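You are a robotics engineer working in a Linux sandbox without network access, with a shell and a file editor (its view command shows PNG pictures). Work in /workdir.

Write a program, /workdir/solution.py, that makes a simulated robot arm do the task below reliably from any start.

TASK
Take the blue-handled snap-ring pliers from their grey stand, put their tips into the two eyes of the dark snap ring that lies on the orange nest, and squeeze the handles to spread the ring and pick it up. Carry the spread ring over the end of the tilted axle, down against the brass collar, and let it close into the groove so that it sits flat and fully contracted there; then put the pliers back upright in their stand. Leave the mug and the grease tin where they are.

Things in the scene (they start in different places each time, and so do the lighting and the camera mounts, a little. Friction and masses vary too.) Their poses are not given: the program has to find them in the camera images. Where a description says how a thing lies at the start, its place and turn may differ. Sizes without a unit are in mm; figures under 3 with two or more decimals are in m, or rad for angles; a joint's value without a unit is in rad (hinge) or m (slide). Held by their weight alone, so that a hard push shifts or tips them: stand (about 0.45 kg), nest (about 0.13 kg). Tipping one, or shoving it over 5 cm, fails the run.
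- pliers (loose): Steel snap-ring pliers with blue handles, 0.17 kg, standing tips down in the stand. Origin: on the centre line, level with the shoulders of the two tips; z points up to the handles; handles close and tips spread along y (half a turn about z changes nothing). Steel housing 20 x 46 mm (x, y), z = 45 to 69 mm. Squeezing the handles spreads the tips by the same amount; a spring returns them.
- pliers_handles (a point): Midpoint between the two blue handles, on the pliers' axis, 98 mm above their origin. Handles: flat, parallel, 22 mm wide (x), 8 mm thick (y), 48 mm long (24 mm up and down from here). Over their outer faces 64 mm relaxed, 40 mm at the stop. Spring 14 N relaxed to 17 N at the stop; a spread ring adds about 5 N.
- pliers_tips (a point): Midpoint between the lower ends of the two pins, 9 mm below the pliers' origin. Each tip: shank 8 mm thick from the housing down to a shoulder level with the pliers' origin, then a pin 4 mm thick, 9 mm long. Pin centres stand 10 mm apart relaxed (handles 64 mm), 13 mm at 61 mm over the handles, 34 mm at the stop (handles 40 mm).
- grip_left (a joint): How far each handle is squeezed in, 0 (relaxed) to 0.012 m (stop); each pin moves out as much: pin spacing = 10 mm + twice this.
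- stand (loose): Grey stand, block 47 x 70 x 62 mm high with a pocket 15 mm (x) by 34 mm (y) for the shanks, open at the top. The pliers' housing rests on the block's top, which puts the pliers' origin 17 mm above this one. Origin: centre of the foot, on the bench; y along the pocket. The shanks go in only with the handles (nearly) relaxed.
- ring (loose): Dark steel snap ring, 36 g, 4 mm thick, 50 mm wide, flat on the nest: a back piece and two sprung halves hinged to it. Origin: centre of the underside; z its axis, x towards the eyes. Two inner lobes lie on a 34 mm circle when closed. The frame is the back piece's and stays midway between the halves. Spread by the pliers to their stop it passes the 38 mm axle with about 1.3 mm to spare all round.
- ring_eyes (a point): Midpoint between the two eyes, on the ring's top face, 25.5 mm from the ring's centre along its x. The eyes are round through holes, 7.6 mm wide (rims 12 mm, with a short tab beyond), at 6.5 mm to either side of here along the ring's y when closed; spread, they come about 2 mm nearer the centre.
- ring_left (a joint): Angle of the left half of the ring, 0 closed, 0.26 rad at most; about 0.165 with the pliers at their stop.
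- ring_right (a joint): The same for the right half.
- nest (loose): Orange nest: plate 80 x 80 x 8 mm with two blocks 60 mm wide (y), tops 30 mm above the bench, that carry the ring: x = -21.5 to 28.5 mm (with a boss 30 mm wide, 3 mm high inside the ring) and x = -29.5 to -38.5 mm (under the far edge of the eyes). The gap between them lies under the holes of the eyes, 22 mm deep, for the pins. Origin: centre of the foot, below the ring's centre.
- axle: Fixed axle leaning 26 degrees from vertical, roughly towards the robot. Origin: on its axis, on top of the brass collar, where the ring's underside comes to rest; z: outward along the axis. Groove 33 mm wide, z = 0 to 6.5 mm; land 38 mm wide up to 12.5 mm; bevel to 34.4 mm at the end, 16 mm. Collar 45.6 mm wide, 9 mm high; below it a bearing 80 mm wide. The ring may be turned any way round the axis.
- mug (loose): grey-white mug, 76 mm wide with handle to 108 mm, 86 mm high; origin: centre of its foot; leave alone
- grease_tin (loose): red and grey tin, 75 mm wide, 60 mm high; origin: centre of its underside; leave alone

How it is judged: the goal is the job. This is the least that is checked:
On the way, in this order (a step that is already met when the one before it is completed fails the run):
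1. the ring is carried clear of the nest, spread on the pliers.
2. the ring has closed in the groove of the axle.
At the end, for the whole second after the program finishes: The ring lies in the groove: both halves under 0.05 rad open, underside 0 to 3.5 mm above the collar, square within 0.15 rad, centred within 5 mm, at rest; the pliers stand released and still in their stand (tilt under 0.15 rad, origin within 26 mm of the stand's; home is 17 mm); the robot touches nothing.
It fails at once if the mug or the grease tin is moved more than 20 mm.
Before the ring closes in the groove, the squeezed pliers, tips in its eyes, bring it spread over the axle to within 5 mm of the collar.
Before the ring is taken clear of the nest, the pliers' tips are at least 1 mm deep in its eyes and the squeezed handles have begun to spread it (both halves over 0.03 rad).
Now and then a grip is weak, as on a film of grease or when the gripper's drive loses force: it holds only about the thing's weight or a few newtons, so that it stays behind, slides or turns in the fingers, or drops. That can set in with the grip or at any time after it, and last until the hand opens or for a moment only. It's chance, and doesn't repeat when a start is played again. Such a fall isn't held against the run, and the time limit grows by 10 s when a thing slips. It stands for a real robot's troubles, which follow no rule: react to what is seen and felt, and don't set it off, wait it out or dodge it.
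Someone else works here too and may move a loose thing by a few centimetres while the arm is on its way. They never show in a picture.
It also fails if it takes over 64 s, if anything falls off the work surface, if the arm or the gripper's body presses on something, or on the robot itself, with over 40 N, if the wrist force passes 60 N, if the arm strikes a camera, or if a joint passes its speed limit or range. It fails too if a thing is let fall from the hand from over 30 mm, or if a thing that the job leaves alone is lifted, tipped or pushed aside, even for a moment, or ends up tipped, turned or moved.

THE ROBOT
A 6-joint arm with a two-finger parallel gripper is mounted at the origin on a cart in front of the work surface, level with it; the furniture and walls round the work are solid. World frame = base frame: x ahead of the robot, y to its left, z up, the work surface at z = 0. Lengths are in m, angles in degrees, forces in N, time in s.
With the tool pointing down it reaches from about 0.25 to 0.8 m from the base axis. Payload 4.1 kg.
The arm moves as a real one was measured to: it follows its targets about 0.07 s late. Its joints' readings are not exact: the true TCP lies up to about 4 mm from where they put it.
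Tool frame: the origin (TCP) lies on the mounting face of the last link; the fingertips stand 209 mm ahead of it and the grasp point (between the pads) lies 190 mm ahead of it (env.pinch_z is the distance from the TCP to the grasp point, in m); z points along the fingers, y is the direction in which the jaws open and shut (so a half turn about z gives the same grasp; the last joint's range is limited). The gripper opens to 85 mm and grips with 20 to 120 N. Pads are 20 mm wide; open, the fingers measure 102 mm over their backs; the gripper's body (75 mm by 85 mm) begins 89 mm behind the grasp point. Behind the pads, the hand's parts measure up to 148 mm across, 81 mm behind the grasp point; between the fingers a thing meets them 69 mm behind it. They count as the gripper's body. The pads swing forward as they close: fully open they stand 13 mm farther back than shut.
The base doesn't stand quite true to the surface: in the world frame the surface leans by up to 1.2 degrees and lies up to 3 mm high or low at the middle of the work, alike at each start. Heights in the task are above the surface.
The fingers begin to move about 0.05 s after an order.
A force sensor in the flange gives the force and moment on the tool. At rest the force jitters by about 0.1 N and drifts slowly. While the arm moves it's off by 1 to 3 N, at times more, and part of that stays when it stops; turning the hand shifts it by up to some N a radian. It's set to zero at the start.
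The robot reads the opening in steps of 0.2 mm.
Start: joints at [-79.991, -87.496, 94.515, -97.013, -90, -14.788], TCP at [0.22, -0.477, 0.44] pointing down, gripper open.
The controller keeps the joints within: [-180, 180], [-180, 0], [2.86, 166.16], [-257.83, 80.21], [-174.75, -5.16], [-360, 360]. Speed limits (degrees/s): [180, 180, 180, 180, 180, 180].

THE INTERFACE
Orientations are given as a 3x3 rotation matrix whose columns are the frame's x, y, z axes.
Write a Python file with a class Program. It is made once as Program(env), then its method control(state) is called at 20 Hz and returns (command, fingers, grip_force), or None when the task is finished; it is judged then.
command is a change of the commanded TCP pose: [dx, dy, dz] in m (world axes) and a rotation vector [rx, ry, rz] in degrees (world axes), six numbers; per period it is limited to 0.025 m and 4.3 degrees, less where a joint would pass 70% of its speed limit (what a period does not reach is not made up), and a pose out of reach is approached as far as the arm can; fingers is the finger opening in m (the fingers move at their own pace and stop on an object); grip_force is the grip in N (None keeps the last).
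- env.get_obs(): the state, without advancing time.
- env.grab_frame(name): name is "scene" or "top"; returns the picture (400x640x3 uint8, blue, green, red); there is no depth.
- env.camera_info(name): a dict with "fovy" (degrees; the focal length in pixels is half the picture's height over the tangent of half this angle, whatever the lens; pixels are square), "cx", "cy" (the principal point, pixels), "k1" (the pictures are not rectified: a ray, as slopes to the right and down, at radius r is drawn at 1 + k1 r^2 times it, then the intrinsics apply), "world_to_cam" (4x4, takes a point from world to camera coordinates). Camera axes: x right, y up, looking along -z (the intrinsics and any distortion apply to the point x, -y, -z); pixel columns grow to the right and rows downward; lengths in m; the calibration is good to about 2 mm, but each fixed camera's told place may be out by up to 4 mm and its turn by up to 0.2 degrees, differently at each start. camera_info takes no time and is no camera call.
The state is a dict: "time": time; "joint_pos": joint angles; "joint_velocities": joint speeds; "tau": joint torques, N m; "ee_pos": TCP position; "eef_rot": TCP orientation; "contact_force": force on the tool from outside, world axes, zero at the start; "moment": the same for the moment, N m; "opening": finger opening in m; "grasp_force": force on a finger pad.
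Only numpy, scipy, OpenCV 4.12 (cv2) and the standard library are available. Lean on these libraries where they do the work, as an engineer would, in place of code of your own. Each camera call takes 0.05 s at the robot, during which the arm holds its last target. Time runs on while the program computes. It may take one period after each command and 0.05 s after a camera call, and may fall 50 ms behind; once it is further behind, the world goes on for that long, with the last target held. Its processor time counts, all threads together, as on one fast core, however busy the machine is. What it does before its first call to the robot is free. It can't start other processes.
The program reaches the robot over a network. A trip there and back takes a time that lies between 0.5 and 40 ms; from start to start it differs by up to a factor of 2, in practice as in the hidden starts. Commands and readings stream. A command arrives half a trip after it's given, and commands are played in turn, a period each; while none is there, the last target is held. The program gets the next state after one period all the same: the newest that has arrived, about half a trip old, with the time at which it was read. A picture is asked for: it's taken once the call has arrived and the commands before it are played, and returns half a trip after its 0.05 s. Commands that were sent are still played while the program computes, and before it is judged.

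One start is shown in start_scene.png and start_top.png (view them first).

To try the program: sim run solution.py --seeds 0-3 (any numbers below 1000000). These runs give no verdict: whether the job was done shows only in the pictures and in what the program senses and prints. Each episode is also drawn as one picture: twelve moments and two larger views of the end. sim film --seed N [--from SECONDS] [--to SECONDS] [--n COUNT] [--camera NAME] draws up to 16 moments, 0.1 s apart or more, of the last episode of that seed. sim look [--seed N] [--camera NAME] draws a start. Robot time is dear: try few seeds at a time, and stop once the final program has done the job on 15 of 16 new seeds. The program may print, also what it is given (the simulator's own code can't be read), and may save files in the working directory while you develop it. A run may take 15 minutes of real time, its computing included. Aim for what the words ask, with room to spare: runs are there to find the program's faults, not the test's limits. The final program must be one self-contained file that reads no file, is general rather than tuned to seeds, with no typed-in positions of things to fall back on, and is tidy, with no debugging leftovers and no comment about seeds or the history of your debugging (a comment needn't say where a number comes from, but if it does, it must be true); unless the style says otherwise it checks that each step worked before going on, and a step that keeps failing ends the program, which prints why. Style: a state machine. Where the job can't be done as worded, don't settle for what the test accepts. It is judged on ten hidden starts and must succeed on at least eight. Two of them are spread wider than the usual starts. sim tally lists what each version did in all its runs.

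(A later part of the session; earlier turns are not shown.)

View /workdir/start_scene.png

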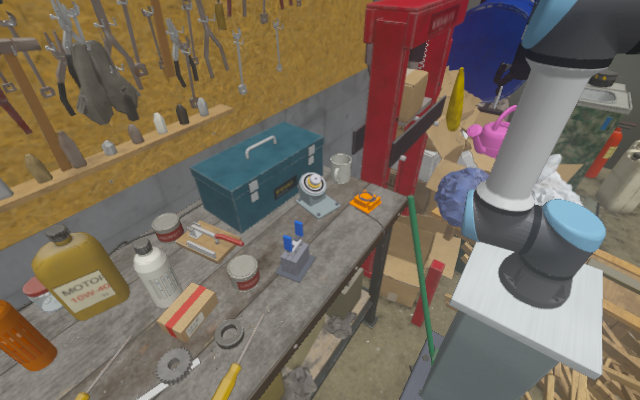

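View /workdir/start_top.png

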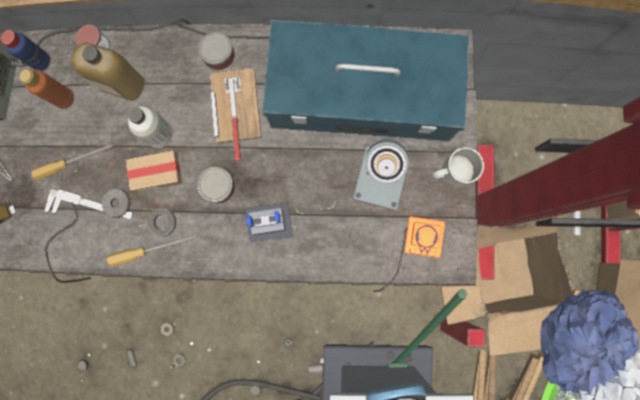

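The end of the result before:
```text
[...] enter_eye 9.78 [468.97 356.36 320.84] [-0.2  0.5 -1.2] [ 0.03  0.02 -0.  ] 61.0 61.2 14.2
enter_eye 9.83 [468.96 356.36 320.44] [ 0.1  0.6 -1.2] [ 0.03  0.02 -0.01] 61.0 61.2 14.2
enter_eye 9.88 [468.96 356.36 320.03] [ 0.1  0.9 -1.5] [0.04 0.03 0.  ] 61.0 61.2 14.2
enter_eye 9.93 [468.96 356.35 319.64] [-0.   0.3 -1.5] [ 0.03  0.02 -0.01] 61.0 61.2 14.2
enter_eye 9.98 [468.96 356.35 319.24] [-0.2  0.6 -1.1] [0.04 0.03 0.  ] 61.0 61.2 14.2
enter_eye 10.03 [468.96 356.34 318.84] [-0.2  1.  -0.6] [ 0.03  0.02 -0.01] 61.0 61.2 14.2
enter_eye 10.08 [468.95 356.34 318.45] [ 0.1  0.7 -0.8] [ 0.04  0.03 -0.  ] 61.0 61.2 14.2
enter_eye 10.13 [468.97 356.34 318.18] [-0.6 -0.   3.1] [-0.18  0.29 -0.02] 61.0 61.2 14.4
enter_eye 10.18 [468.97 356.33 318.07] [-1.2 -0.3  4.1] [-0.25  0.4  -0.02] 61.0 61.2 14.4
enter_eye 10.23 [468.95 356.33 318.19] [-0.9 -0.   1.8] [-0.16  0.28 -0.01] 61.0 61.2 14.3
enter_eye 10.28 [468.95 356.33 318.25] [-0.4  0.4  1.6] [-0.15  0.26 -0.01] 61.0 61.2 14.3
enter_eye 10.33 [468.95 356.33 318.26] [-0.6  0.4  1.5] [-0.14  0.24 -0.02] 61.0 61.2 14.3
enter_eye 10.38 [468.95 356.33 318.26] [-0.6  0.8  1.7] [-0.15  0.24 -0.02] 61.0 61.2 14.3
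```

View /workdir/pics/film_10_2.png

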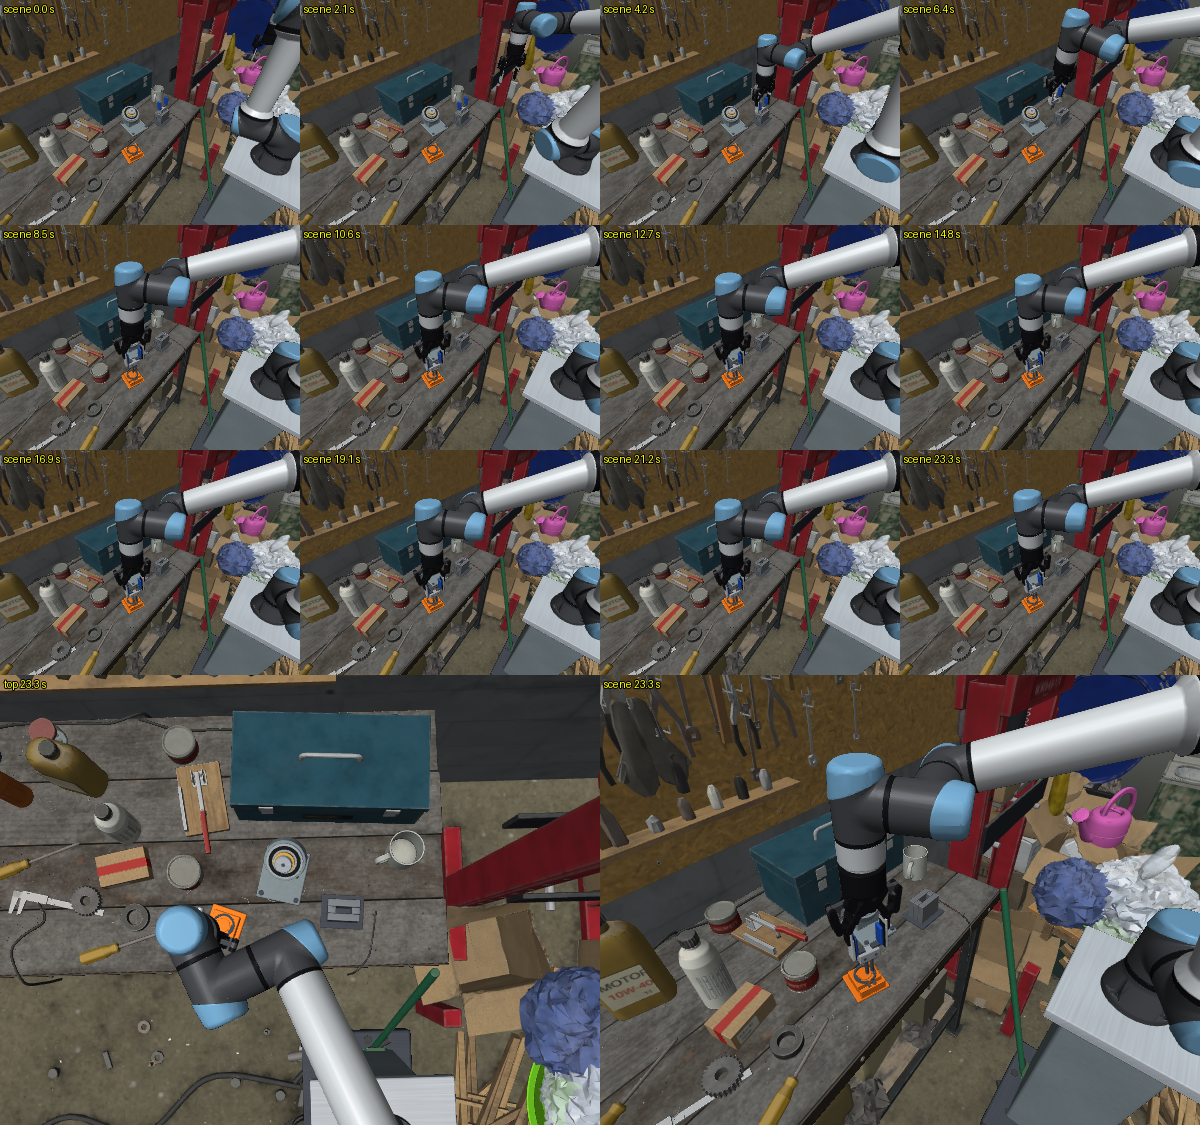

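```bash
cd /workdir; cat > ed.py <<'E'
def edit(*pairs,f='solution.py'):
    s=open(f).read()
    for a,b in zip(pairs[::2],pairs[1::2]):
        assert s.count(a)==1,(s.count(a),a)
        s=s.replace(a,b)
    open(f,'w').write(s)
def between(a,b,new,f='solution.py'):
    s=open(f).read();i=s.index(a);j=s.index(b,i) if b else len(s)
    open(f,'w').write(s[:i]+new+s[j:])
E
python3 - <<'E'
from ed import *
edit('''    """A convex part. Higher layers are drawn over lower ones; like-named faces share a colour."""
''','''    """A convex part; like-named faces share a colour.

    Higher layers are drawn over lower ones and, within a layer, nearer parts over farther ones."""
''',
'''            distance = norm(shape.middles - eye, axis=1)
''','''            sight = shape.middles - eye
            distance = np.where(shape.layers == JAW_LAYER, np.abs(sight[:, 1]), norm(sight, axis=1))
''',
'BOTH_SIDES = (SAME, turn(Z, np.pi))\n','BOTH_SIDES = (SAME, turn(Z, np.pi))\nJAW_LAYER = 15  # handles, pads and fingers: slabs stacked along y\n',
'box("handle", 15,','box("handle", JAW_LAYER,',
'''        parts += [box(("pad", i), 15, (-10, 10), (0, 1.3), (-19, 19), face),
                  box(("finger", i), 15, (-11, 11), (1.3, 7.5), (-19, 19), face),
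                  box(("finger", i), 16, (-11, 11), (1.3, 7.5), (19, 42), face),
                  box(("link", i), 16, (-7, 7), (7.5, 13), (13, 48), face)]''',
'''        parts += [box(("pad", i), JAW_LAYER, (-K['px'], K['px']), (K['p0'], K['p1']), (K['pz0'], K['pz1']), face),
                  box(("finger", i), JAW_LAYER, (-K['fx'], K['fx']), (K['p1'], K['f1']), (K['fz0'], K['fz1']), face),
                  box(("link", i), JAW_LAYER, (-K['lx'], K['lx']), (K['f1'], K['l1']), (K['lz0'], 55), face)]''',
'[(half - 2, 38), (half + 28, 38), (66, 100), (8, 100)]','[(half + 2, 44), (half + 28, 44), (64, 100), (8, 100)]',
'(-16, 16), side','(-15, 15), side',
'''[disc("hand", 17, 42, (85, 200), sides=12),
                          disc("hand", 17, 55, (200, 350), sides=12)]''','''[box("hand", 17, (-30, 30), (-40, 40), (85, 110)),
                          disc("hand", 17, 40, (100, 220), sides=12),
                          disc("hand", 17, 48, (220, 350), sides=12)]''',
'BOTH_SIDES = ',"K=dict(px=10,p0=0,p1=1.3,pz0=-19,pz1=30,fx=11,f1=7.5,fz0=-19,fz1=44,lx=7,l1=11,lz0=15,hx=11,hy=4,hz0=74,hz1=122,sr=4,sz=0,bz0=45,bz1=69,bx=10,by=23,az0=70,az1=75)\nBOTH_SIDES = ",
'(-11, 11), (-4, 4), (74, 122), handle',"(-K['hx'], K['hx']), (-K['hy'], K['hy']), (K['hz0'], K['hz1']), handle",
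'12, 4, (0, 45)',"12, K['sr'], (K['sz'], 45)",'(-10, 10), (-23, 23), (45, 69)',"(-K['bx'], K['bx']), (-K['by'], K['by']), (K['bz0'], K['bz1'])",'(70, 75), lever',"(K['az0'], K['az1']), lever",
'''    def fit(self, layout_at, count, blurs):
        """Robust Gauss-Newton, coarse to fine, on parameters scaled to about half a pixel each.

        Returns the parameters, their covariance and the misfit in grey levels."""
        x, weight = np.zeros(count), self.visible.astype(np.float32)
        for sigma in blurs:
''','''    def fit(self, layout_at, prior, blurs):
        """Robust Gauss-Newton, coarse to fine, on parameters scaled to about half a pixel each.

        Their prior covariance steadies all stages but the last.
        Returns the parameters, their covariance and the misfit in grey levels."""
        count = len(prior)
        x, weight = np.zeros(count), self.visible.astype(np.float32)
        for sigma in blurs:
            pull = inv(prior + 0.01 * np.eye(count)) * (0 if sigma == blurs[-1] else 25 ** 2)
''',
'''jacobian.T + 30 * np.eye(count)
                step = np.linalg.solve(curvature, weighted @ error.ravel())''','''jacobian.T + 100 * np.eye(count)
                step = np.linalg.solve(curvature + pull, weighted @ error.ravel() - pull @ x)''',
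'''    def update(self, residual, noise, gate=np.inf):
        """Learn that residual() is zero, unless that lies more than `gate` standard deviations out."""
        error''','''    def linearise(self, residual):
        error''',
'''            self.x[i] -= 1e-5
''','''            self.x[i] -= 1e-5
        return error, jacobian

    def spread(self, residual):
        """The covariance of residual()."""
        _, jacobian = self.linearise(residual)
        return jacobian @ self.covariance @ jacobian.T

    def update(self, residual, noise, gate=np.inf):
        """Learn that residual() is zero, unless that lies more than `gate` standard deviations out."""
        error, jacobian = self.linearise(residual)
''','blur=0.45','blur=0.55','blur=0.85','blur=0.8',
'''NEST_PROBES = probes(([(x, y) for x in (-35, 35) for y in (-35, 35)], 8, 1), (circle(8, 4), 33, 1),
                     (circle(52, 4), 8, -1))''','''SQUARE_SPOTS = np.array([(x, y) for a, b in ((1, 0.7), (0.7, 1)) for x in (-a, a) for y in (-b, b)])
NEST_PROBES = probes((37 * SQUARE_SPOTS, 8, 1.5), (circle(8, 4), 33, 0.5), (45 * SQUARE_SPOTS, 8, -1))''',
'blurs=(0.5,)','blurs=(1.0,)')
between('        window = Window(camera, self.pic','    def learn','''        def residual(found):
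            parts = []
            for body, seen, scale in zip(bodies, found, scales):
                believed = inv(self.belief[view]) @ body.where() @ shift(z=body.height)
                across = believed[:2, 3] * seen[2, 3] / believed[2, 3] - seen[:2, 3]
                twist = np.reshape(body.axes, (-1, 3)) @ rotvec_of(inv(seen) @ believed)
                parts.append(np.r_[across, twist] / scale)
            return np.concatenate(parts)

        window = Window(camera, self.pictures[view], self.backdrop(view) if on_backdrop else None,
                        layout_at(np.zeros(cuts[-1])), [(shape, to_camera @ T) for shape, T in hidden])
        fitted, covariance, misfit = window.fit(layout_at, self.belief.spread(partial(residual, starts)), blurs)
        return Sighting(partial(residual, pivots(fitted)), covariance + 0.2 ** 2 * np.eye(cuts[-1]), misfit)

''')
edit('import lru_cache','import lru_cache, partial')
E
cat > t5.py <<'E'
from off import *
import copy
L=pickle.load(open('data/r2.pkl','rb'));_,E1=pickle.load(open('data/exp1.pkl','rb'))
w,_=run(2)
cap=[];_f=Window.fit
def fit(s,la,p,b):
    r=_f(s,la,p,b);cap.append((s,la(r[0]),r));return r
Window.fit=fit
V=[(t,st,p,n) for t,st,p in E1[1:] if t not in('down','closed') for n in('scene','top') if n=='scene' or t in('tilt','squeezed','axle')]
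V+=[(t,st,p,'scene') for t,st,p,_ in L['pics'][1:4]]
w.belief.reset("grip", shift(z=-GRIP_HEIGHT), doubt((3, 0.2, 2), (0.15, 1.5, 0.2)))
def clear(): S.pliers_shape.cache_clear();S.fingers_shape.cache_clear()
def shapes(g,n,a=None,d=0):
    if a:K[a]+=d
    clear();r=[S.fingers_shape(g),S.pliers_shape(g)][:n]
    if a:K[a]-=d
    clear();return r
K0=dict(K);keys=[k for k in K if k!='bz1']
for it in range(7):
    H=np.eye(len(keys))*2000;G=np.array([2000.*(K0[k]-K[k]) for k in keys]);T=[];out=[]
    for t,st,p,n in V:
        w.arm.read(st);w.pictures[n]=p[n].astype(np.float32);g=w.gap()
        held=[Body(S.pliers_shape(g),w.held_pliers,60,[Y])] if g<70 else []
        w.sight_hand(n,held,(2,1.2,.4));win,lay,r=cap[-1];out.append((t,n,r[0],round(r[2],1)))
        Ts=[x for _,x in lay];c=win.cover(lay);pt=win.painter(c,win.visible*1.);e=(win.seen-pt(c))*win.visible[...,None];wt=np.repeat((win.visible/(1+(e**2).mean(-1)/25**2)).ravel(),3)
        def mv(k,M,left): return [(s,(M@x if left else x@M) if j==k else x) for j,(s,x) in enumerate(lay)]
        J=[pt(win.cover(mv(k,M,l))-win.cover(mv(k,inv(M),l))).ravel() for k in range(len(lay)) for M,l in[(shift(.6),1),(shift(0,.6),1),(turn(Y,.01),0)][:2+k]];m=len(J)
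        J+=[pt(win.cover(zip(shapes(g,len(Ts),a,.5),Ts))-win.cover(zip(shapes(g,len(Ts),a,-.5),Ts))).ravel() for a in keys]
        J=np.array(J,float).T;h=(J.T*wt)@J;gg=(J.T*wt)@e.ravel();Q=h[m:,:m]@inv(h[:m,:m]+np.eye(m));H+=h[m:,m:]-Q@h[:m,m:];G+=gg[m:]-Q@gg[:m]
        T.append((t,win.seen.astype(np.uint8),(pt(c)*(.4+.6*win.visible[...,None])).clip(0,255).astype(np.uint8)))
    for a,v in zip(keys,np.linalg.solve(H,G)):K[a]+=np.clip(v,-3,3)
    clear()
for o in out:print(*o)
print({a:round(float(v),1) for a,v in K.items()})
pickle.dump({'tiles':T},open('data/rx.pkl','wb'))
E
export OMP_NUM_THREADS=1; python3 off.py | grep bench; python3 t5.py; python3 show.py x i 0
```

View /workdir/pics/z.png

```text
0 bench [ 0.26 -0.67  0.12] parked [-0.54 -0.19  0.23] ring [-0.36  0.28 -1.58] mz [1.92] [8.36 4.48 6.43 9.85 5.33 7.49]
1 bench [ 0.71 -0.56  0.39] parked [ 0.02 -0.11 -0.04] ring [-0.09  0.06  0.67] mz [2.24] [ 4.55  6.74  7.1  12.22  5.71  9.44]
2 bench [ 0.23 -0.61  0.24] parked [ 0.08 -0.02 -0.31] ring [-0.41  0.63 -0.29] mz [1.42] [6.83 8.09 5.28 9.78 7.07 8.48]
3 bench [ 0.78 -0.84  0.2 ] parked [-0.59  0.6  -0.78] ring [-0.07  0.04 -1.63] mz [1.84] [ 8.89  4.2   8.68 11.64  6.15  8.34]
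4 bench [ 0.63 -0.93  0.25] parked [-0.07  0.37 -0.05] ring [-0.1   0.2   0.42] mz [1.81] [ 8.98  4.07  7.56 12.49  5.82 10.11]
5 bench [ 0.39 -1.05  0.22] parked [-0.35  0.05  0.03] ring [-0.07  0.02  0.24] mz [2.04] [ 6.77  3.83  9.02 10.53  6.44 14.42]
6 bench [ 0.34 -0.74  0.08] parked [-0.1   0.84 -0.41] ring [0.06 0.03 0.59] mz [1.91] [ 9.67  3.87  6.75  7.43  5.71 11.27]
7 bench [ 0.36 -0.56  0.36] parked [-0.32 -0.01 -0.16] ring [-0.17 -0.08 -0.74] mz [2.77] [ 3.97  6.73  9.61 18.69  5.17  7.08]
hover scene [-1.24 -0.28] 8.8
up scene [-1.14 -0.2  -1.15 -2.09 -0.09] 9.8
tilt scene [-1.57 -1.68  1.59  0.89  0.69] 9.6
tilt top [-5.87 -5.51 -5.04 -3.89 -1.5 ] 7.8
squeezed scene [-4.51 -1.85 -5.43 -1.8   0.12] 22.8
squeezed top [-5.51 -3.84 -4.93 -3.93 -0.87] 8.6
nest scene [-1.31 -1.34 -0.52 -3.31  0.11] 11.0
axle scene [-0.54 -3.61 -0.04 -0.74 -1.27] 20.3
axle top [-5.87 -4.53 -4.9  -3.67 -0.75] 7.5
reach_for_pliers scene [-1.26 -0.2 ] 7.7
inspect_pliers scene [-0.56 -3.96 -2.62  0.23  0.11] 5.6
enter_eyes scene [-0.58 -2.52 -3.    0.19  0.27] 11.8
{'px': 9.5, 'p0': -0.2, 'p1': 1.9, 'pz0': -21.6, 'pz1': 33.8, 'fx': 10.3, 'f1': 7.0, 'fz0': -22.0, 'fz1': 44.1, 'lx': 7.2, 'l1': 11.5, 'lz0': 16.5, 'hx': 10.0, 'hy': 2.5, 'hz0': 77.4, 'hz1': 122.7, 'sr': 3.4, 'sz': 1.3, 'bz0': 48.4, 'bz1': 69.0, 'bx': 9.7, 'by': 21.6, 'az0': 73.1, 'az1': 75.8}
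```

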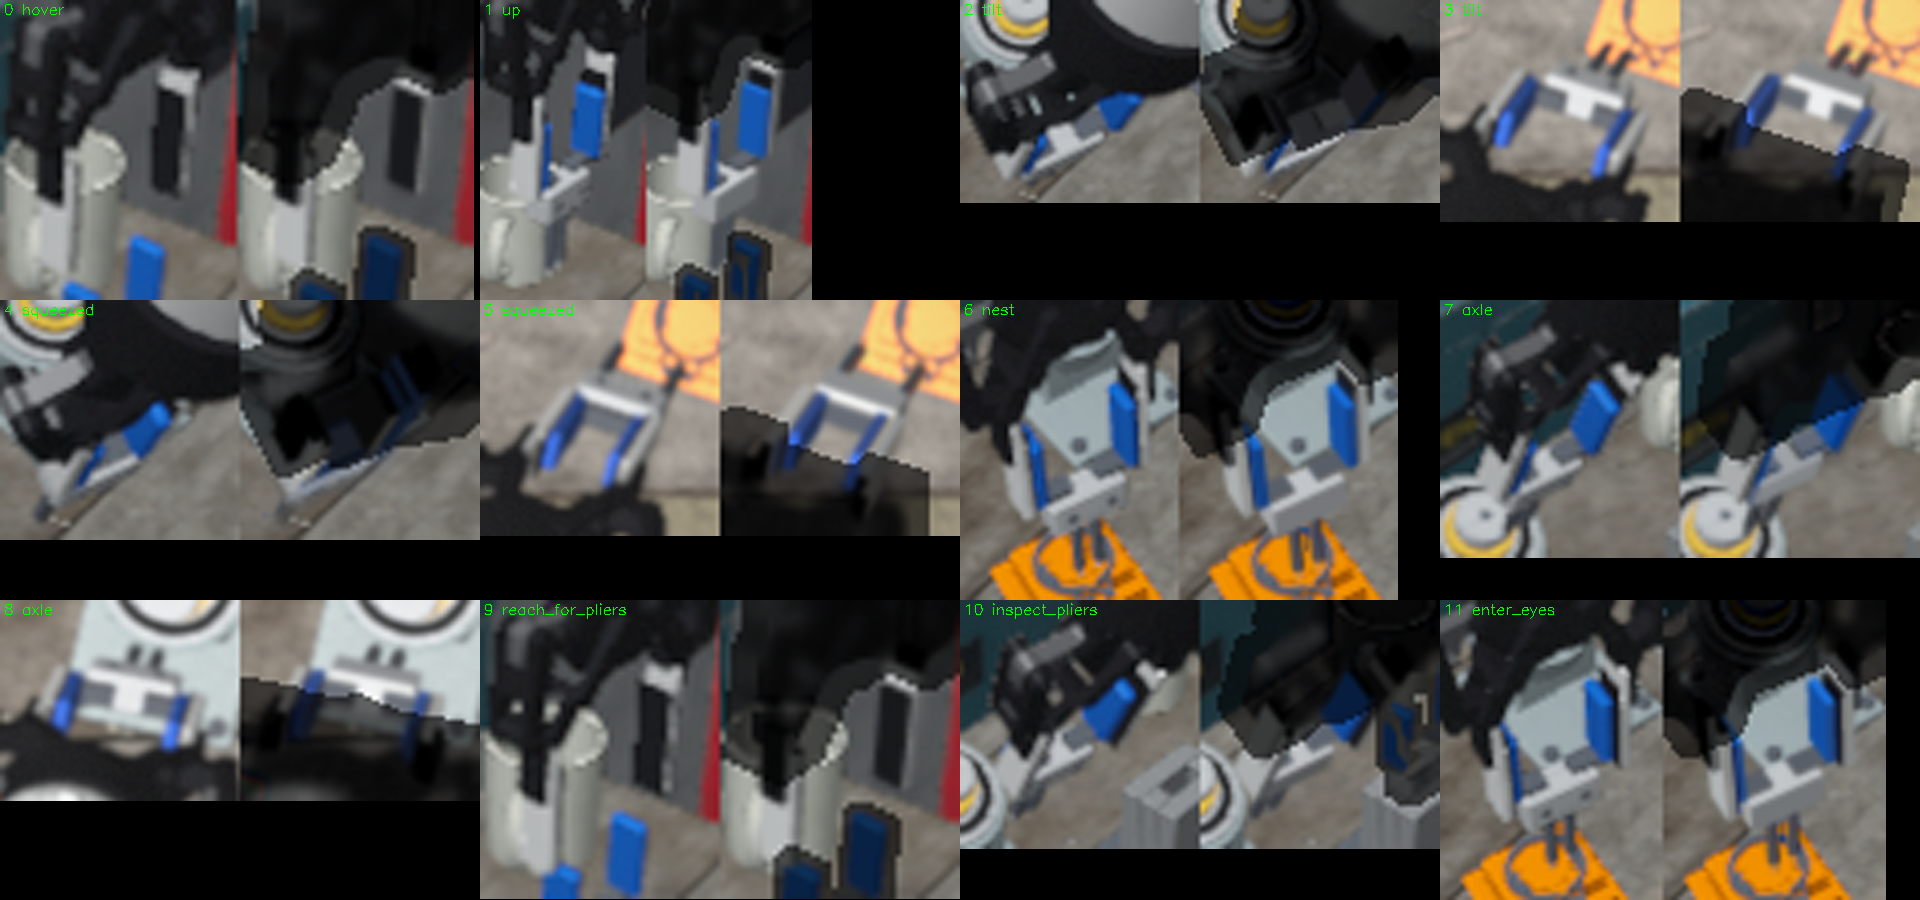

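```bash
cd /workdir; python3 - <<'E'
from ed import *
import re
s=open('solution.py').read()
K=dict(px=9.5,p0=0,p1=1.8,pz0=-20,pz1=34,fx=10.4,f1=7,fz0=-21,fz1=44,lx=7.2,l1=11.5,lz0=17,hx=10.3,hy=3.2,hz0=75.5,hz1=122,sr=3.6,sz=0,bz0=46.5,bz1=69,bx=9.7,by=22.3,az0=72,az1=75.5)
s=re.sub(r"K\['(\w+)'\]",lambda m:str(K[m[1]]),s);s=re.sub(r"K=dict.*\n","",s)
open('solution.py','w').write(s)
edit('[(half + 2, 44), (half + 28, 44), (64, 100), (8, 100)]','[(half + 2, 48), (half + 28, 48), (64, 100), (12, 100)]','(-15, 15), side','(-13, 13), side',
'(-30, 30), (-40, 40), (85, 110)','(-20, 20), (-40, 40), (85, 120)','40, (100, 220)','39, (115, 220)',
'z=85.2','z=87.2','49.3), (4, 8))','49.3), (5, 10))','(8, 11.6)','(10, 13.6)','(8, 55)','(10, 57)','40)], 11, -0.5','40)], 13, -0.5','42)], 8, 0.5','42)], 10, 0.5',
'(0.55, 0.16, 0.0), np.array([-0.7, 0.4, 0])','(0.55, 0.16, 0.0005), np.array([-0.78, 0.25, 0])',
'doubt((0.5, 0.5, 0), (0, 0, 1))','doubt((0.5, 0.5, 0), (0, 0, 2))',
'self.viewpoint())\n        return self.inspect_pliers','self.viewpoint() @ shift(-15) @ turn(Y, 12 * DEG))\n        return self.inspect_pliers',
'world.watch_pliers(["top", "scene"])\n        goal','world.watch_pliers(["top"])\n        goal',
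'''        yield from self.carry(self.over_eyes(3))
        touched = yield from arm.advance(15, -8 * world.lying_ring()[:3, 2], limit=2.5, give=2)
        height = offset(world.lying_ring(), world.held_pliers())[2] - RING_THICKNESS
        if not touched or height > 2.5:
''','''        for x, y in [(0, 0), *circle(2.4, 6)[[0, 3, 1, 4, 2, 5]]]:
            yield from self.carry(self.over_eyes(2.5) @ shift(x, y))
            touched = yield from arm.advance(15, -8 * world.lying_ring()[:3, 2], limit=2.5, give=2)
            height = offset(world.lying_ring(), world.held_pliers())[2] - RING_THICKNESS
            if touched and height < 2.5:
                break
            yield from arm.move(shift(z=PIN_LENGTH + 2.5 - height) @ arm.target)
        else:
''')
E
python3 go.py 0-2; for i in 0 1 2; do python3 show.py $i t | tail -n +18|grep -v search; done; python3 show.py 2 i 10
```

View /workdir/pics/z.png

```text
seed 0: stopped at 64.00 s: out of time (64.0 s, 1.33 s of it while the program computed)
  peaks (forces smoothed over 0.04 s; joint_speed as a share of its limit): {'wrist_N': 4.78, 'joint_speed': 0.45}
seed 1: ran (31.94 s, 1.57 s of it while the program computed)
  peaks (forces smoothed over 0.04 s; joint_speed as a share of its limit): {'wrist_N': 7.19, 'joint_speed': 0.41}
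seed 2: stopped at 64.00 s: out of time (64.0 s, 1.36 s of it while the program computed)
  peaks (forces smoothed over 0.04 s; joint_speed as a share of its limit): {'wrist_N': 5.14, 'joint_speed': 0.44}
seed 0 drawn, picture: /workdir/pics/film_13_0.png
seed 1 drawn, picture: /workdir/pics/film_13_1.png
seed 2 drawn, picture: /workdir/pics/film_13_2.png
3 run
  3.0 STATE reach_for_pliers
  3.0    fit#10 scn [-0.13 -0.28  0.18  0.11  0.12 -0.01] sd [0.13 0.13 0.28 0.1  0.17 0.2 ] mis [5.43] 0.02s -> [ 0.1   0.22 -0.13 -0.08 -0.14  0.01] 
  3.0    fit#11 scn [1.33 1.58] sd [0.17 0.32] mis [9.49] 0.01s -> [-0.16 -0.26] 
  4.0 STATE take_pliers
  7.1 STATE inspect_pliers grip[  0.   0. -95.   0.   0.   0.]
  7.1    fit#12 top [-3.69 -4.34 -3.3  -3.16 -2.68] sd [0.19 0.36 0.11 0.12 0.19] mis [10.35] 0.05s -> [0.27 0.53 0.01 0.1  0.21] 
  8.9 STATE enter_eyes grip[  2.66   0.02 -94.32  -0.01  -3.64   0.  ]
  8.9    fit#13 scn [-0.09 -0.13  0.07  0.17  0.28 -0.2 ] sd [0.12 0.11 0.22 0.15 0.14 0.51] mis [9.86] 0.02s -> [ 0.08  0.12 -0.05 -0.13 -0.21  0.15] 
  8.9    fit#14 scn [-0.57  1.17 -0.24 -0.51  1.42] sd [0.13 0.37 0.13 0.15 0.27] mis [10.23] 0.02s -> [ 0.12 -0.62  0.15 -0.08 -0.8 ] 
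 10.3   ADV True [25.48  0.06 13.71  0.    0.01 -0.  ]
 11.6   ADV True [27.91  0.02 13.62  0.    0.    0.  ]
 13.0   ADV True [23.11  0.03 13.58  0.   -0.    0.  ]
 14.4   ADV True [26.69  2.11 13.69  0.    0.    0.  ]
 15.8   ADV True [24.29 -2.05 13.69  0.    0.    0.  ]
 17.2   ADV True [24.29  2.09 13.68  0.    0.   -0.  ]
 18.6   ADV True [26.69 -2.04 13.69  0.    0.   -0.  ]
 19.7 STATE enter_eyes grip[  2.91  -0.01 -95.18   0.    -2.78   0.  ]
 19.7    fit#15 scn [-0.06 -0.14  0.06  0.14  0.21 -0.18] sd [0.12 0.11 0.22 0.15 0.14 0.52] mis [9.86] 0.02s -> [ 0.05  0.12 -0.05 -0.11 -0.17  0.15] 
 19.7    fit#16 scn [-0.4   1.15 -0.1   0.02  0.9 ] sd [0.14 0.36 0.13 0.15 0.28] mis [10.22] 0.02s -> [ 0.23 -0.75  0.09 -0.07 -0.58] 
 21.0   ADV True [25.49  0.06 14.02  0.    0.   -0.  ]
 22.3   ADV True [27.92  0.02 13.94  0.   -0.    0.  ]
 23.6   ADV True [23.11  0.04 13.94  0.01 -0.   -0.  ]
 25.0   ADV True [26.7   2.11 14.01  0.    0.   -0.  ]
 26.3   ADV True [24.3  -2.04 14.02  0.    0.   -0.  ]
 27.7   ADV True [24.3  2.1 14.   0.   0.   0. ]
 29.0   ADV True [26.71 -2.05 14.01  0.    0.   -0.  ]
 30.1 STATE enter_eyes grip[  2.98  -0.02 -95.42   0.01  -2.34   0.  ]
 30.1    fit#17 scn [-0.04 -0.13  0.03  0.09  0.18 -0.11] sd [0.12 0.11 0.22 0.16 0.14 0.51] mis [9.8] 0.02s -> [ 0.03  0.11 -0.03 -0.08 -0.15  0.09] 
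 30.1    fit#18 scn [-0.32  0.44 -0.14 -0.05  0.57] sd [0.14 0.37 0.13 0.15 0.28] mis [10.39] 0.03s -> [ 0.23 -0.33  0.12 -0.02 -0.39] 
 31.4   ADV True [25.49  0.05 14.09  0.    0.01 -0.  ]
 32.7   ADV True [27.91  0.02 13.98  0.   -0.   -0.  ]
 34.1   ADV True [23.1   0.02 14.01  0.    0.    0.  ]
 35.4   ADV True [26.69  2.1  14.07  0.    0.   -0.  ]
 36.8   ADV True [24.29 -2.05 14.08  0.    0.    0.  ]
 38.1   ADV True [24.29  2.1  14.06  0.    0.    0.  ]
 39.5   ADV True [26.69 -2.05 14.08  0.    0.   -0.  ]
 40.5 STATE enter_eyes grip[  2.95  -0.03 -95.47   0.01  -2.07   0.  ]
 40.5    fit#19 scn [-0.02 -0.1   0.02  0.08  0.15 -0.1 ] sd [0.12 0.11 0.21 0.16 0.14 0.51] mis [9.81] 0.02s -> [ 0.02  0.09 -0.02 -0.07 -0.13  0.08] 
 40.5    fit#20 scn [-0.48  0.78 -0.17  0.01  0.53] sd [0.13 0.35 0.12 0.14 0.26] mis [9.78] 0.03s -> [ 0.38 -0.62  0.15 -0.04 -0.37] 
 41.8   ADV True [25.53  0.07 14.28  0.01 -0.    0.  ]
 43.1   ADV True [27.9   0.01 14.04  0.    0.    0.  ]
 44.4   ADV True [23.08  0.01 14.11  0.    0.01 -0.  ]
 45.8   ADV True [26.68  2.1  14.17 -0.    0.01 -0.  ]
 47.1   ADV True [24.32 -2.03 14.28  0.01 -0.   -0.  ]
 48.4   ADV True [24.27  2.08 14.16 -0.    0.01  0.  ]
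 49.8   ADV True [26.68 -2.06 14.17 -0.    0.01 -0.  ]
 50.8 STATE enter_eyes grip[  2.98  -0.04 -95.53   0.01  -1.85   0.  ]
 50.8    fit#21 scn [-0.01 -0.1   0.01  0.07  0.13 -0.04] sd [0.12 0.11 0.21 0.16 0.14 0.5 ] mis [9.83] 0.02s -> [ 0.01  0.09 -0.01 -0.06 -0.12  0.03] 
 50.8    fit#22 scn [-0.3   0.49 -0.1   0.01  0.47] sd [0.13 0.35 0.12 0.15 0.27] mis [9.9] 0.03s -> [ 0.24 -0.41  0.1  -0.04 -0.33] 
 52.1   ADV True [25.52  0.06 14.34  0.01  0.   -0.  ]
 53.4   ADV True [27.92 -0.01 14.05 -0.   -0.    0.  ]
 54.7   ADV True [23.12  0.04 14.3   0.01 -0.    0.  ]
 56.0   ADV True [26.71  2.12 14.33  0.01 -0.   -0.  ]
 57.3   ADV True [24.3  -2.04 14.35  0.    0.   -0.  ]
 58.6   ADV True [24.31  2.11 14.33  0.    0.    0.  ]
 59.9   ADV True [26.71 -2.04 14.33  0.   -0.   -0.  ]
 60.9 STATE enter_eyes grip[  2.96  -0.05 -95.54   0.01  -1.65   0.  ]
 60.9    fit#23 scn [-0.   -0.1   0.04  0.04  0.11 -0.04] sd [0.12 0.11 0.21 0.15 0.14 0.5 ] mis [9.73] 0.02s -> [ 0.    0.09 -0.04 -0.04 -0.1   0.04] 
 60.9    fit#24 scn [-0.21  0.31 -0.14  0.08  0.42] sd [0.12 0.33 0.13 0.15 0.27] mis [10.14] 0.02s -> [ 0.18 -0.27  0.12 -0.07 -0.32] 
  2.9 STATE reach_for_pliers
  2.9    fit#10 scn [-0.11 -0.31  0.09 -0.13  0.15  0.4 ] sd [0.11 0.1  0.27 0.09 0.13 0.18] mis [5.99] 0.02s -> [ 0.06  0.23 -0.05  0.07 -0.15 -0.27] 
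  2.9    fit#11 scn [0.07 0.16] sd [0.12 0.21] mis [8.36] 0.01s -> [-0.01 -0.02] 
  3.9 STATE take_pliers
  6.7 STATE inspect_pliers grip[  0.   0. -95.   0.   0.   0.]
  6.7    fit#12 top [ 0.05 -0.21 -2.16 -2.7  -3.72] sd [0.31 0.76 0.17 0.23 0.47] mis [13.14] 0.05s -> [-1.66 -0.66  0.33  0.42  1.04] 
  8.8 STATE enter_eyes grip[  5.94  -0.29 -95.1    0.16  -3.97   0.  ]
  8.8    fit#13 scn [ 0.32 -0.07 -0.11  0.03  0.44  0.05] sd [0.16 0.13 0.28 0.21 0.15 0.68] mis [11.67] 0.02s -> [-0.21  0.11  0.08  0.02 -0.31 -0.03] 
  8.8    fit#14 scn [ 0.27  0.35 -0.21  0.03  2.09] sd [0.13 0.24 0.13 0.14 0.21] mis [10.25] 0.03s -> [-0.35 -0.19  0.11 -0.04 -0.58] 
 10.6   ADV True [25.49  0.02 10.56  0.    0.01  0.  ]
 13.5   ADV True [27.89  0.02  1.81  0.    0.    0.  ] | [-2.19] -> [-0.26] 
 13.5 STATE spread_ring grip[  4.08  -0.3  -95.36   0.16  -1.91   0.  ]
 16.6 STATE inspect_ring grip[  4.08  -0.3  -95.36   0.16  -1.91   0.  ] hang[-23.2   0.   -4.2   0.    0.    0. ]
 16.6    fit#15 top [-1.04 -1.63 -2.03 -0.44  0.02 -2.87  1.99  0.58] sd [0.28 0.62 0.13 0.19 0.37 0.17 0.24 0.91] mis [9.69] 0.08s -> [ 0.22  0.8   0.81  0.42  0.28  0.31 -0.29 -0.58] 
 16.6    fit#16 scn [ 1.76 -0.12 -0.12 -0.49  0.56 -0.19 -0.06 -2.39] sd [0.14 0.13 0.22 0.22 0.19 0.34 0.29 0.95] mis [6.85] 0.06s -> [-1.28 -0.04  0.17  0.18 -0.36  0.23  0.06  1.66] 
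 18.1 STATE seat_ring grip[  2.47  -0.48 -96.2    0.12  -1.26   0.07] hang[-23.93  -0.6   -5.85   0.03  -1.84  -0.  ]
 18.1    fit#17 top [-0.11 -1.85 -0.81 -1.05 -0.49 -0.4   0.06  2.92] sd [0.28 0.57 0.13 0.19 0.38 0.2  0.25 0.97] mis [10.13] 0.07s -> [-0.07  1.35  0.49  0.51  0.57  0.15 -0.31 -2.12] 
 18.1    fit#18 scn [ 1.49 -0.09  0.19 -0.32  0.46  0.01  0.11 -1.08] sd [0.15 0.14 0.18 0.19 0.18 0.27 0.25 0.81] mis [6.99] 0.06s -> [-1.25  0.04 -0.09  0.17 -0.29  0.03 -0.05  0.85] 
 21.8   ADV True [ 0.26 -0.05 -1.72 -0.01 -0.03 -0.01]
 21.8 STATE release_ring grip[  2.03  -0.58 -96.35   0.16  -0.91   0.06] hang[-24.03  -0.44  -5.86   0.02  -1.36   0.  ]
 25.9 STATE park_pliers grip[  2.03  -0.58 -96.35   0.16  -0.91   0.06] hang[-24.03  -0.44  -5.86   0.02  -1.36   0.  ]
 25.9    fit#19 scn [-0.09 -0.18 -0.04] sd [0.08 0.07 0.21] mis [5.1] 0.00s -> [0.06 0.13 0.03] 
 25.9    fit#20 scn [-0.49  0.1  -1.42 -0.18  0.34] sd [0.13 0.23 0.25 0.34 0.48] mis [8.76] 0.02s -> [ 0.11 -0.24  0.72  0.29 -0.48] 
 28.2   ADV False [ 0.18 -0.08 20.77 -0.02 -0.04 -0.  ]
 29.0   ADV True [-0.1   0.08 17.68  0.01  0.01  0.  ]
 30.5 END bench [549.99 159.98  -0.86  -0.79   0.21   0.  ] joints [ 0.19 -0.08  0.01 -0.02  0.08 -0.  ] mount [-19.77 -38.22   1.05]
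  3.5 STATE reach_for_pliers
  3.5    fit#10 scn [-0.5  -0.28  0.46  0.17  0.14  0.12] sd [0.15 0.15 0.24 0.08 0.1  0.21] mis [6.16] 0.02s -> [ 0.36  0.23 -0.33 -0.15 -0.12 -0.07] 
  3.5    fit#11 scn [-0.79  0.85] sd [0.09 0.14] mis [7.92] 0.01s -> [ 0.07 -0.09] 
  4.5 STATE take_pliers
  7.2 STATE inspect_pliers grip[  0.   0. -95.   0.   0.   0.]
  7.2    fit#12 top [-3.88 -5.25 -3.37 -1.37 -2.11] sd [0.21 0.51 0.11 0.12 0.19] mis [9.52] 0.05s -> [0.15 1.17 0.03 0.05 0.15] 
  9.1 STATE enter_eyes grip[ -0.01  -0.01 -94.91   0.01  -2.96   0.  ]
  9.1    fit#13 scn [-0.1  -0.18  0.18  0.13  0.24 -0.04] sd [0.12 0.11 0.19 0.14 0.13 0.43] mis [9.53] 0.02s -> [ 0.08  0.14 -0.13 -0.1  -0.18  0.05] 
  9.1    fit#14 scn [-0.13 -0.58  0.08 -0.88  1.79] sd [0.15 0.33 0.15 0.2  0.29] mis [14.38] 0.03s -> [ 0.03  0.19  0.11 -0.17 -1.02] 
 10.4   ADV True [25.49  0.06 13.66  0.    0.   -0.  ]
 11.7   ADV True [27.92  0.02 13.57  0.   -0.    0.  ]
 13.1   ADV True [23.11  0.03 13.62  0.    0.    0.  ]
 14.5   ADV True [26.71  2.11 13.64  0.    0.   -0.  ]
 15.9   ADV True [24.31 -2.05 13.66  0.    0.   -0.  ]
 17.3   ADV True [24.3   2.1  13.67  0.    0.    0.  ]
 18.7   ADV True [26.72 -2.05 13.63  0.    0.   -0.  ]
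 19.8 STATE enter_eyes grip[ -0.5   -0.02 -95.46   0.01  -1.87   0.  ]
 19.8    fit#15 scn [-0.09 -0.18  0.14  0.13  0.21 -0.16] sd [0.12 0.11 0.19 0.14 0.13 0.44] mis [9.55] 0.02s -> [ 0.07  0.15 -0.11 -0.1  -0.17  0.13] 
 19.8    fit#16 scn [-0.34  0.16 -0.17 -0.11  1.23] sd [0.15 0.31 0.15 0.2  0.29] mis [13.49] 0.03s -> [ 0.19 -0.12  0.15 -0.04 -0.79] 
 21.2   ADV True [25.5   0.05 13.71  0.    0.01  0.  ]
 22.5   ADV True [27.92  0.   13.56  0.   -0.    0.  ]
 23.9   ADV True [23.1   0.02 13.7   0.    0.    0.  ]
 25.3   ADV True [26.7   2.11 13.69  0.    0.    0.  ]
 26.7   ADV True [24.31 -2.05 13.72  0.    0.    0.  ]
 28.1   ADV True [24.3   2.1  13.72  0.    0.    0.  ]
 29.5   ADV True [26.71 -2.05 13.66  0.    0.   -0.  ]
 30.6 STATE enter_eyes grip[ -0.81  -0.03 -95.43   0.01  -1.24   0.  ]
 30.6    fit#17 scn [-0.04 -0.15  0.09  0.11  0.18 -0.18] sd [0.12 0.11 0.2  0.15 0.13 0.44] mis [9.74] 0.02s -> [ 0.04  0.13 -0.07 -0.09 -0.16  0.15] 
 30.6    fit#18 scn [-0.25  0.36 -0.23  0.06  0.64] sd [0.14 0.32 0.15 0.2  0.31] mis [13.98] 0.03s -> [ 0.16 -0.27  0.18 -0.07 -0.47] 
 31.9   ADV True [25.5   0.05 13.78  0.    0.01 -0.  ]
 33.3   ADV True [27.91  0.02 13.33 -0.    0.   -0.  ]
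 34.7   ADV True [23.09  0.02 13.77  0.    0.01  0.  ]
 36.1   ADV True [26.7   2.1  13.74  0.    0.   -0.  ]
 37.5   ADV True [24.3  -2.05 13.79 -0.    0.01 -0.  ]
 38.9   ADV True [24.29  2.09 13.79 -0.    0.01  0.  ]
 40.3   ADV True [26.71 -2.06 13.69  0.    0.   -0.  ]
 41.4 STATE enter_eyes grip[ -0.92  -0.04 -95.42   0.02  -0.99  -0.  ]
 41.4    fit#19 scn [-0.04 -0.14  0.08  0.08  0.15 -0.14] sd [0.12 0.11 0.2  0.14 0.13 0.43] mis [9.73] 0.02s -> [ 0.04  0.12 -0.07 -0.07 -0.13  0.12] 
 41.4    fit#20 scn [-0.17  0.35 -0.18  0.02  0.46] sd [0.14 0.33 0.15 0.2  0.3 ] mis [13.81] 0.02s -> [ 0.12 -0.28  0.15 -0.04 -0.34] 
 42.7   ADV True [25.5   0.05 13.8  -0.    0.01  0.  ]
 44.1   ADV True [27.93  0.02 13.56  0.   -0.    0.  ]
 45.5   ADV True [23.09  0.03 13.82 -0.    0.01  0.  ]
 46.9   ADV True [26.69  2.1  13.78 -0.    0.01  0.  ]
 48.2   ADV True [24.33 -2.03 13.9   0.01 -0.    0.  ]
 49.6   ADV True [24.33  2.12 13.91  0.01 -0.    0.  ]
 51.0   ADV True [26.71 -2.06 13.73 -0.    0.    0.  ]
 52.0 STATE enter_eyes grip[ -1.    -0.06 -95.43   0.02  -0.82  -0.  ]
 52.0    fit#21 scn [-0.04 -0.12  0.07  0.07  0.13 -0.14] sd [0.12 0.11 0.2  0.14 0.13 0.44] mis [9.77] 0.02s -> [ 0.03  0.11 -0.06 -0.06 -0.12  0.12] 
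 52.0    fit#22 scn [-0.18  0.32 -0.18  0.03  0.37] sd [0.15 0.34 0.15 0.2  0.31] mis [14.17] 0.02s -> [ 0.14 -0.27  0.15 -0.03 -0.28] 
 53.4   ADV True [25.54  0.07 13.91  0.01 -0.   -0.  ]
 54.8   ADV True [27.89 -0.   13.32 -0.    0.   -0.  ]
 56.1   ADV True [23.12  0.05 13.92  0.01 -0.   -0.  ]
 57.5   ADV True [26.69  2.1  13.79 -0.    0.01  0.  ]
 58.9   ADV True [24.32 -2.03 13.93  0.   -0.   -0.  ]
 60.2   ADV True [24.32  2.12 13.93  0.01 -0.    0.  ]
 61.6   ADV True [26.71 -2.06 13.74 -0.    0.    0.  ]
```

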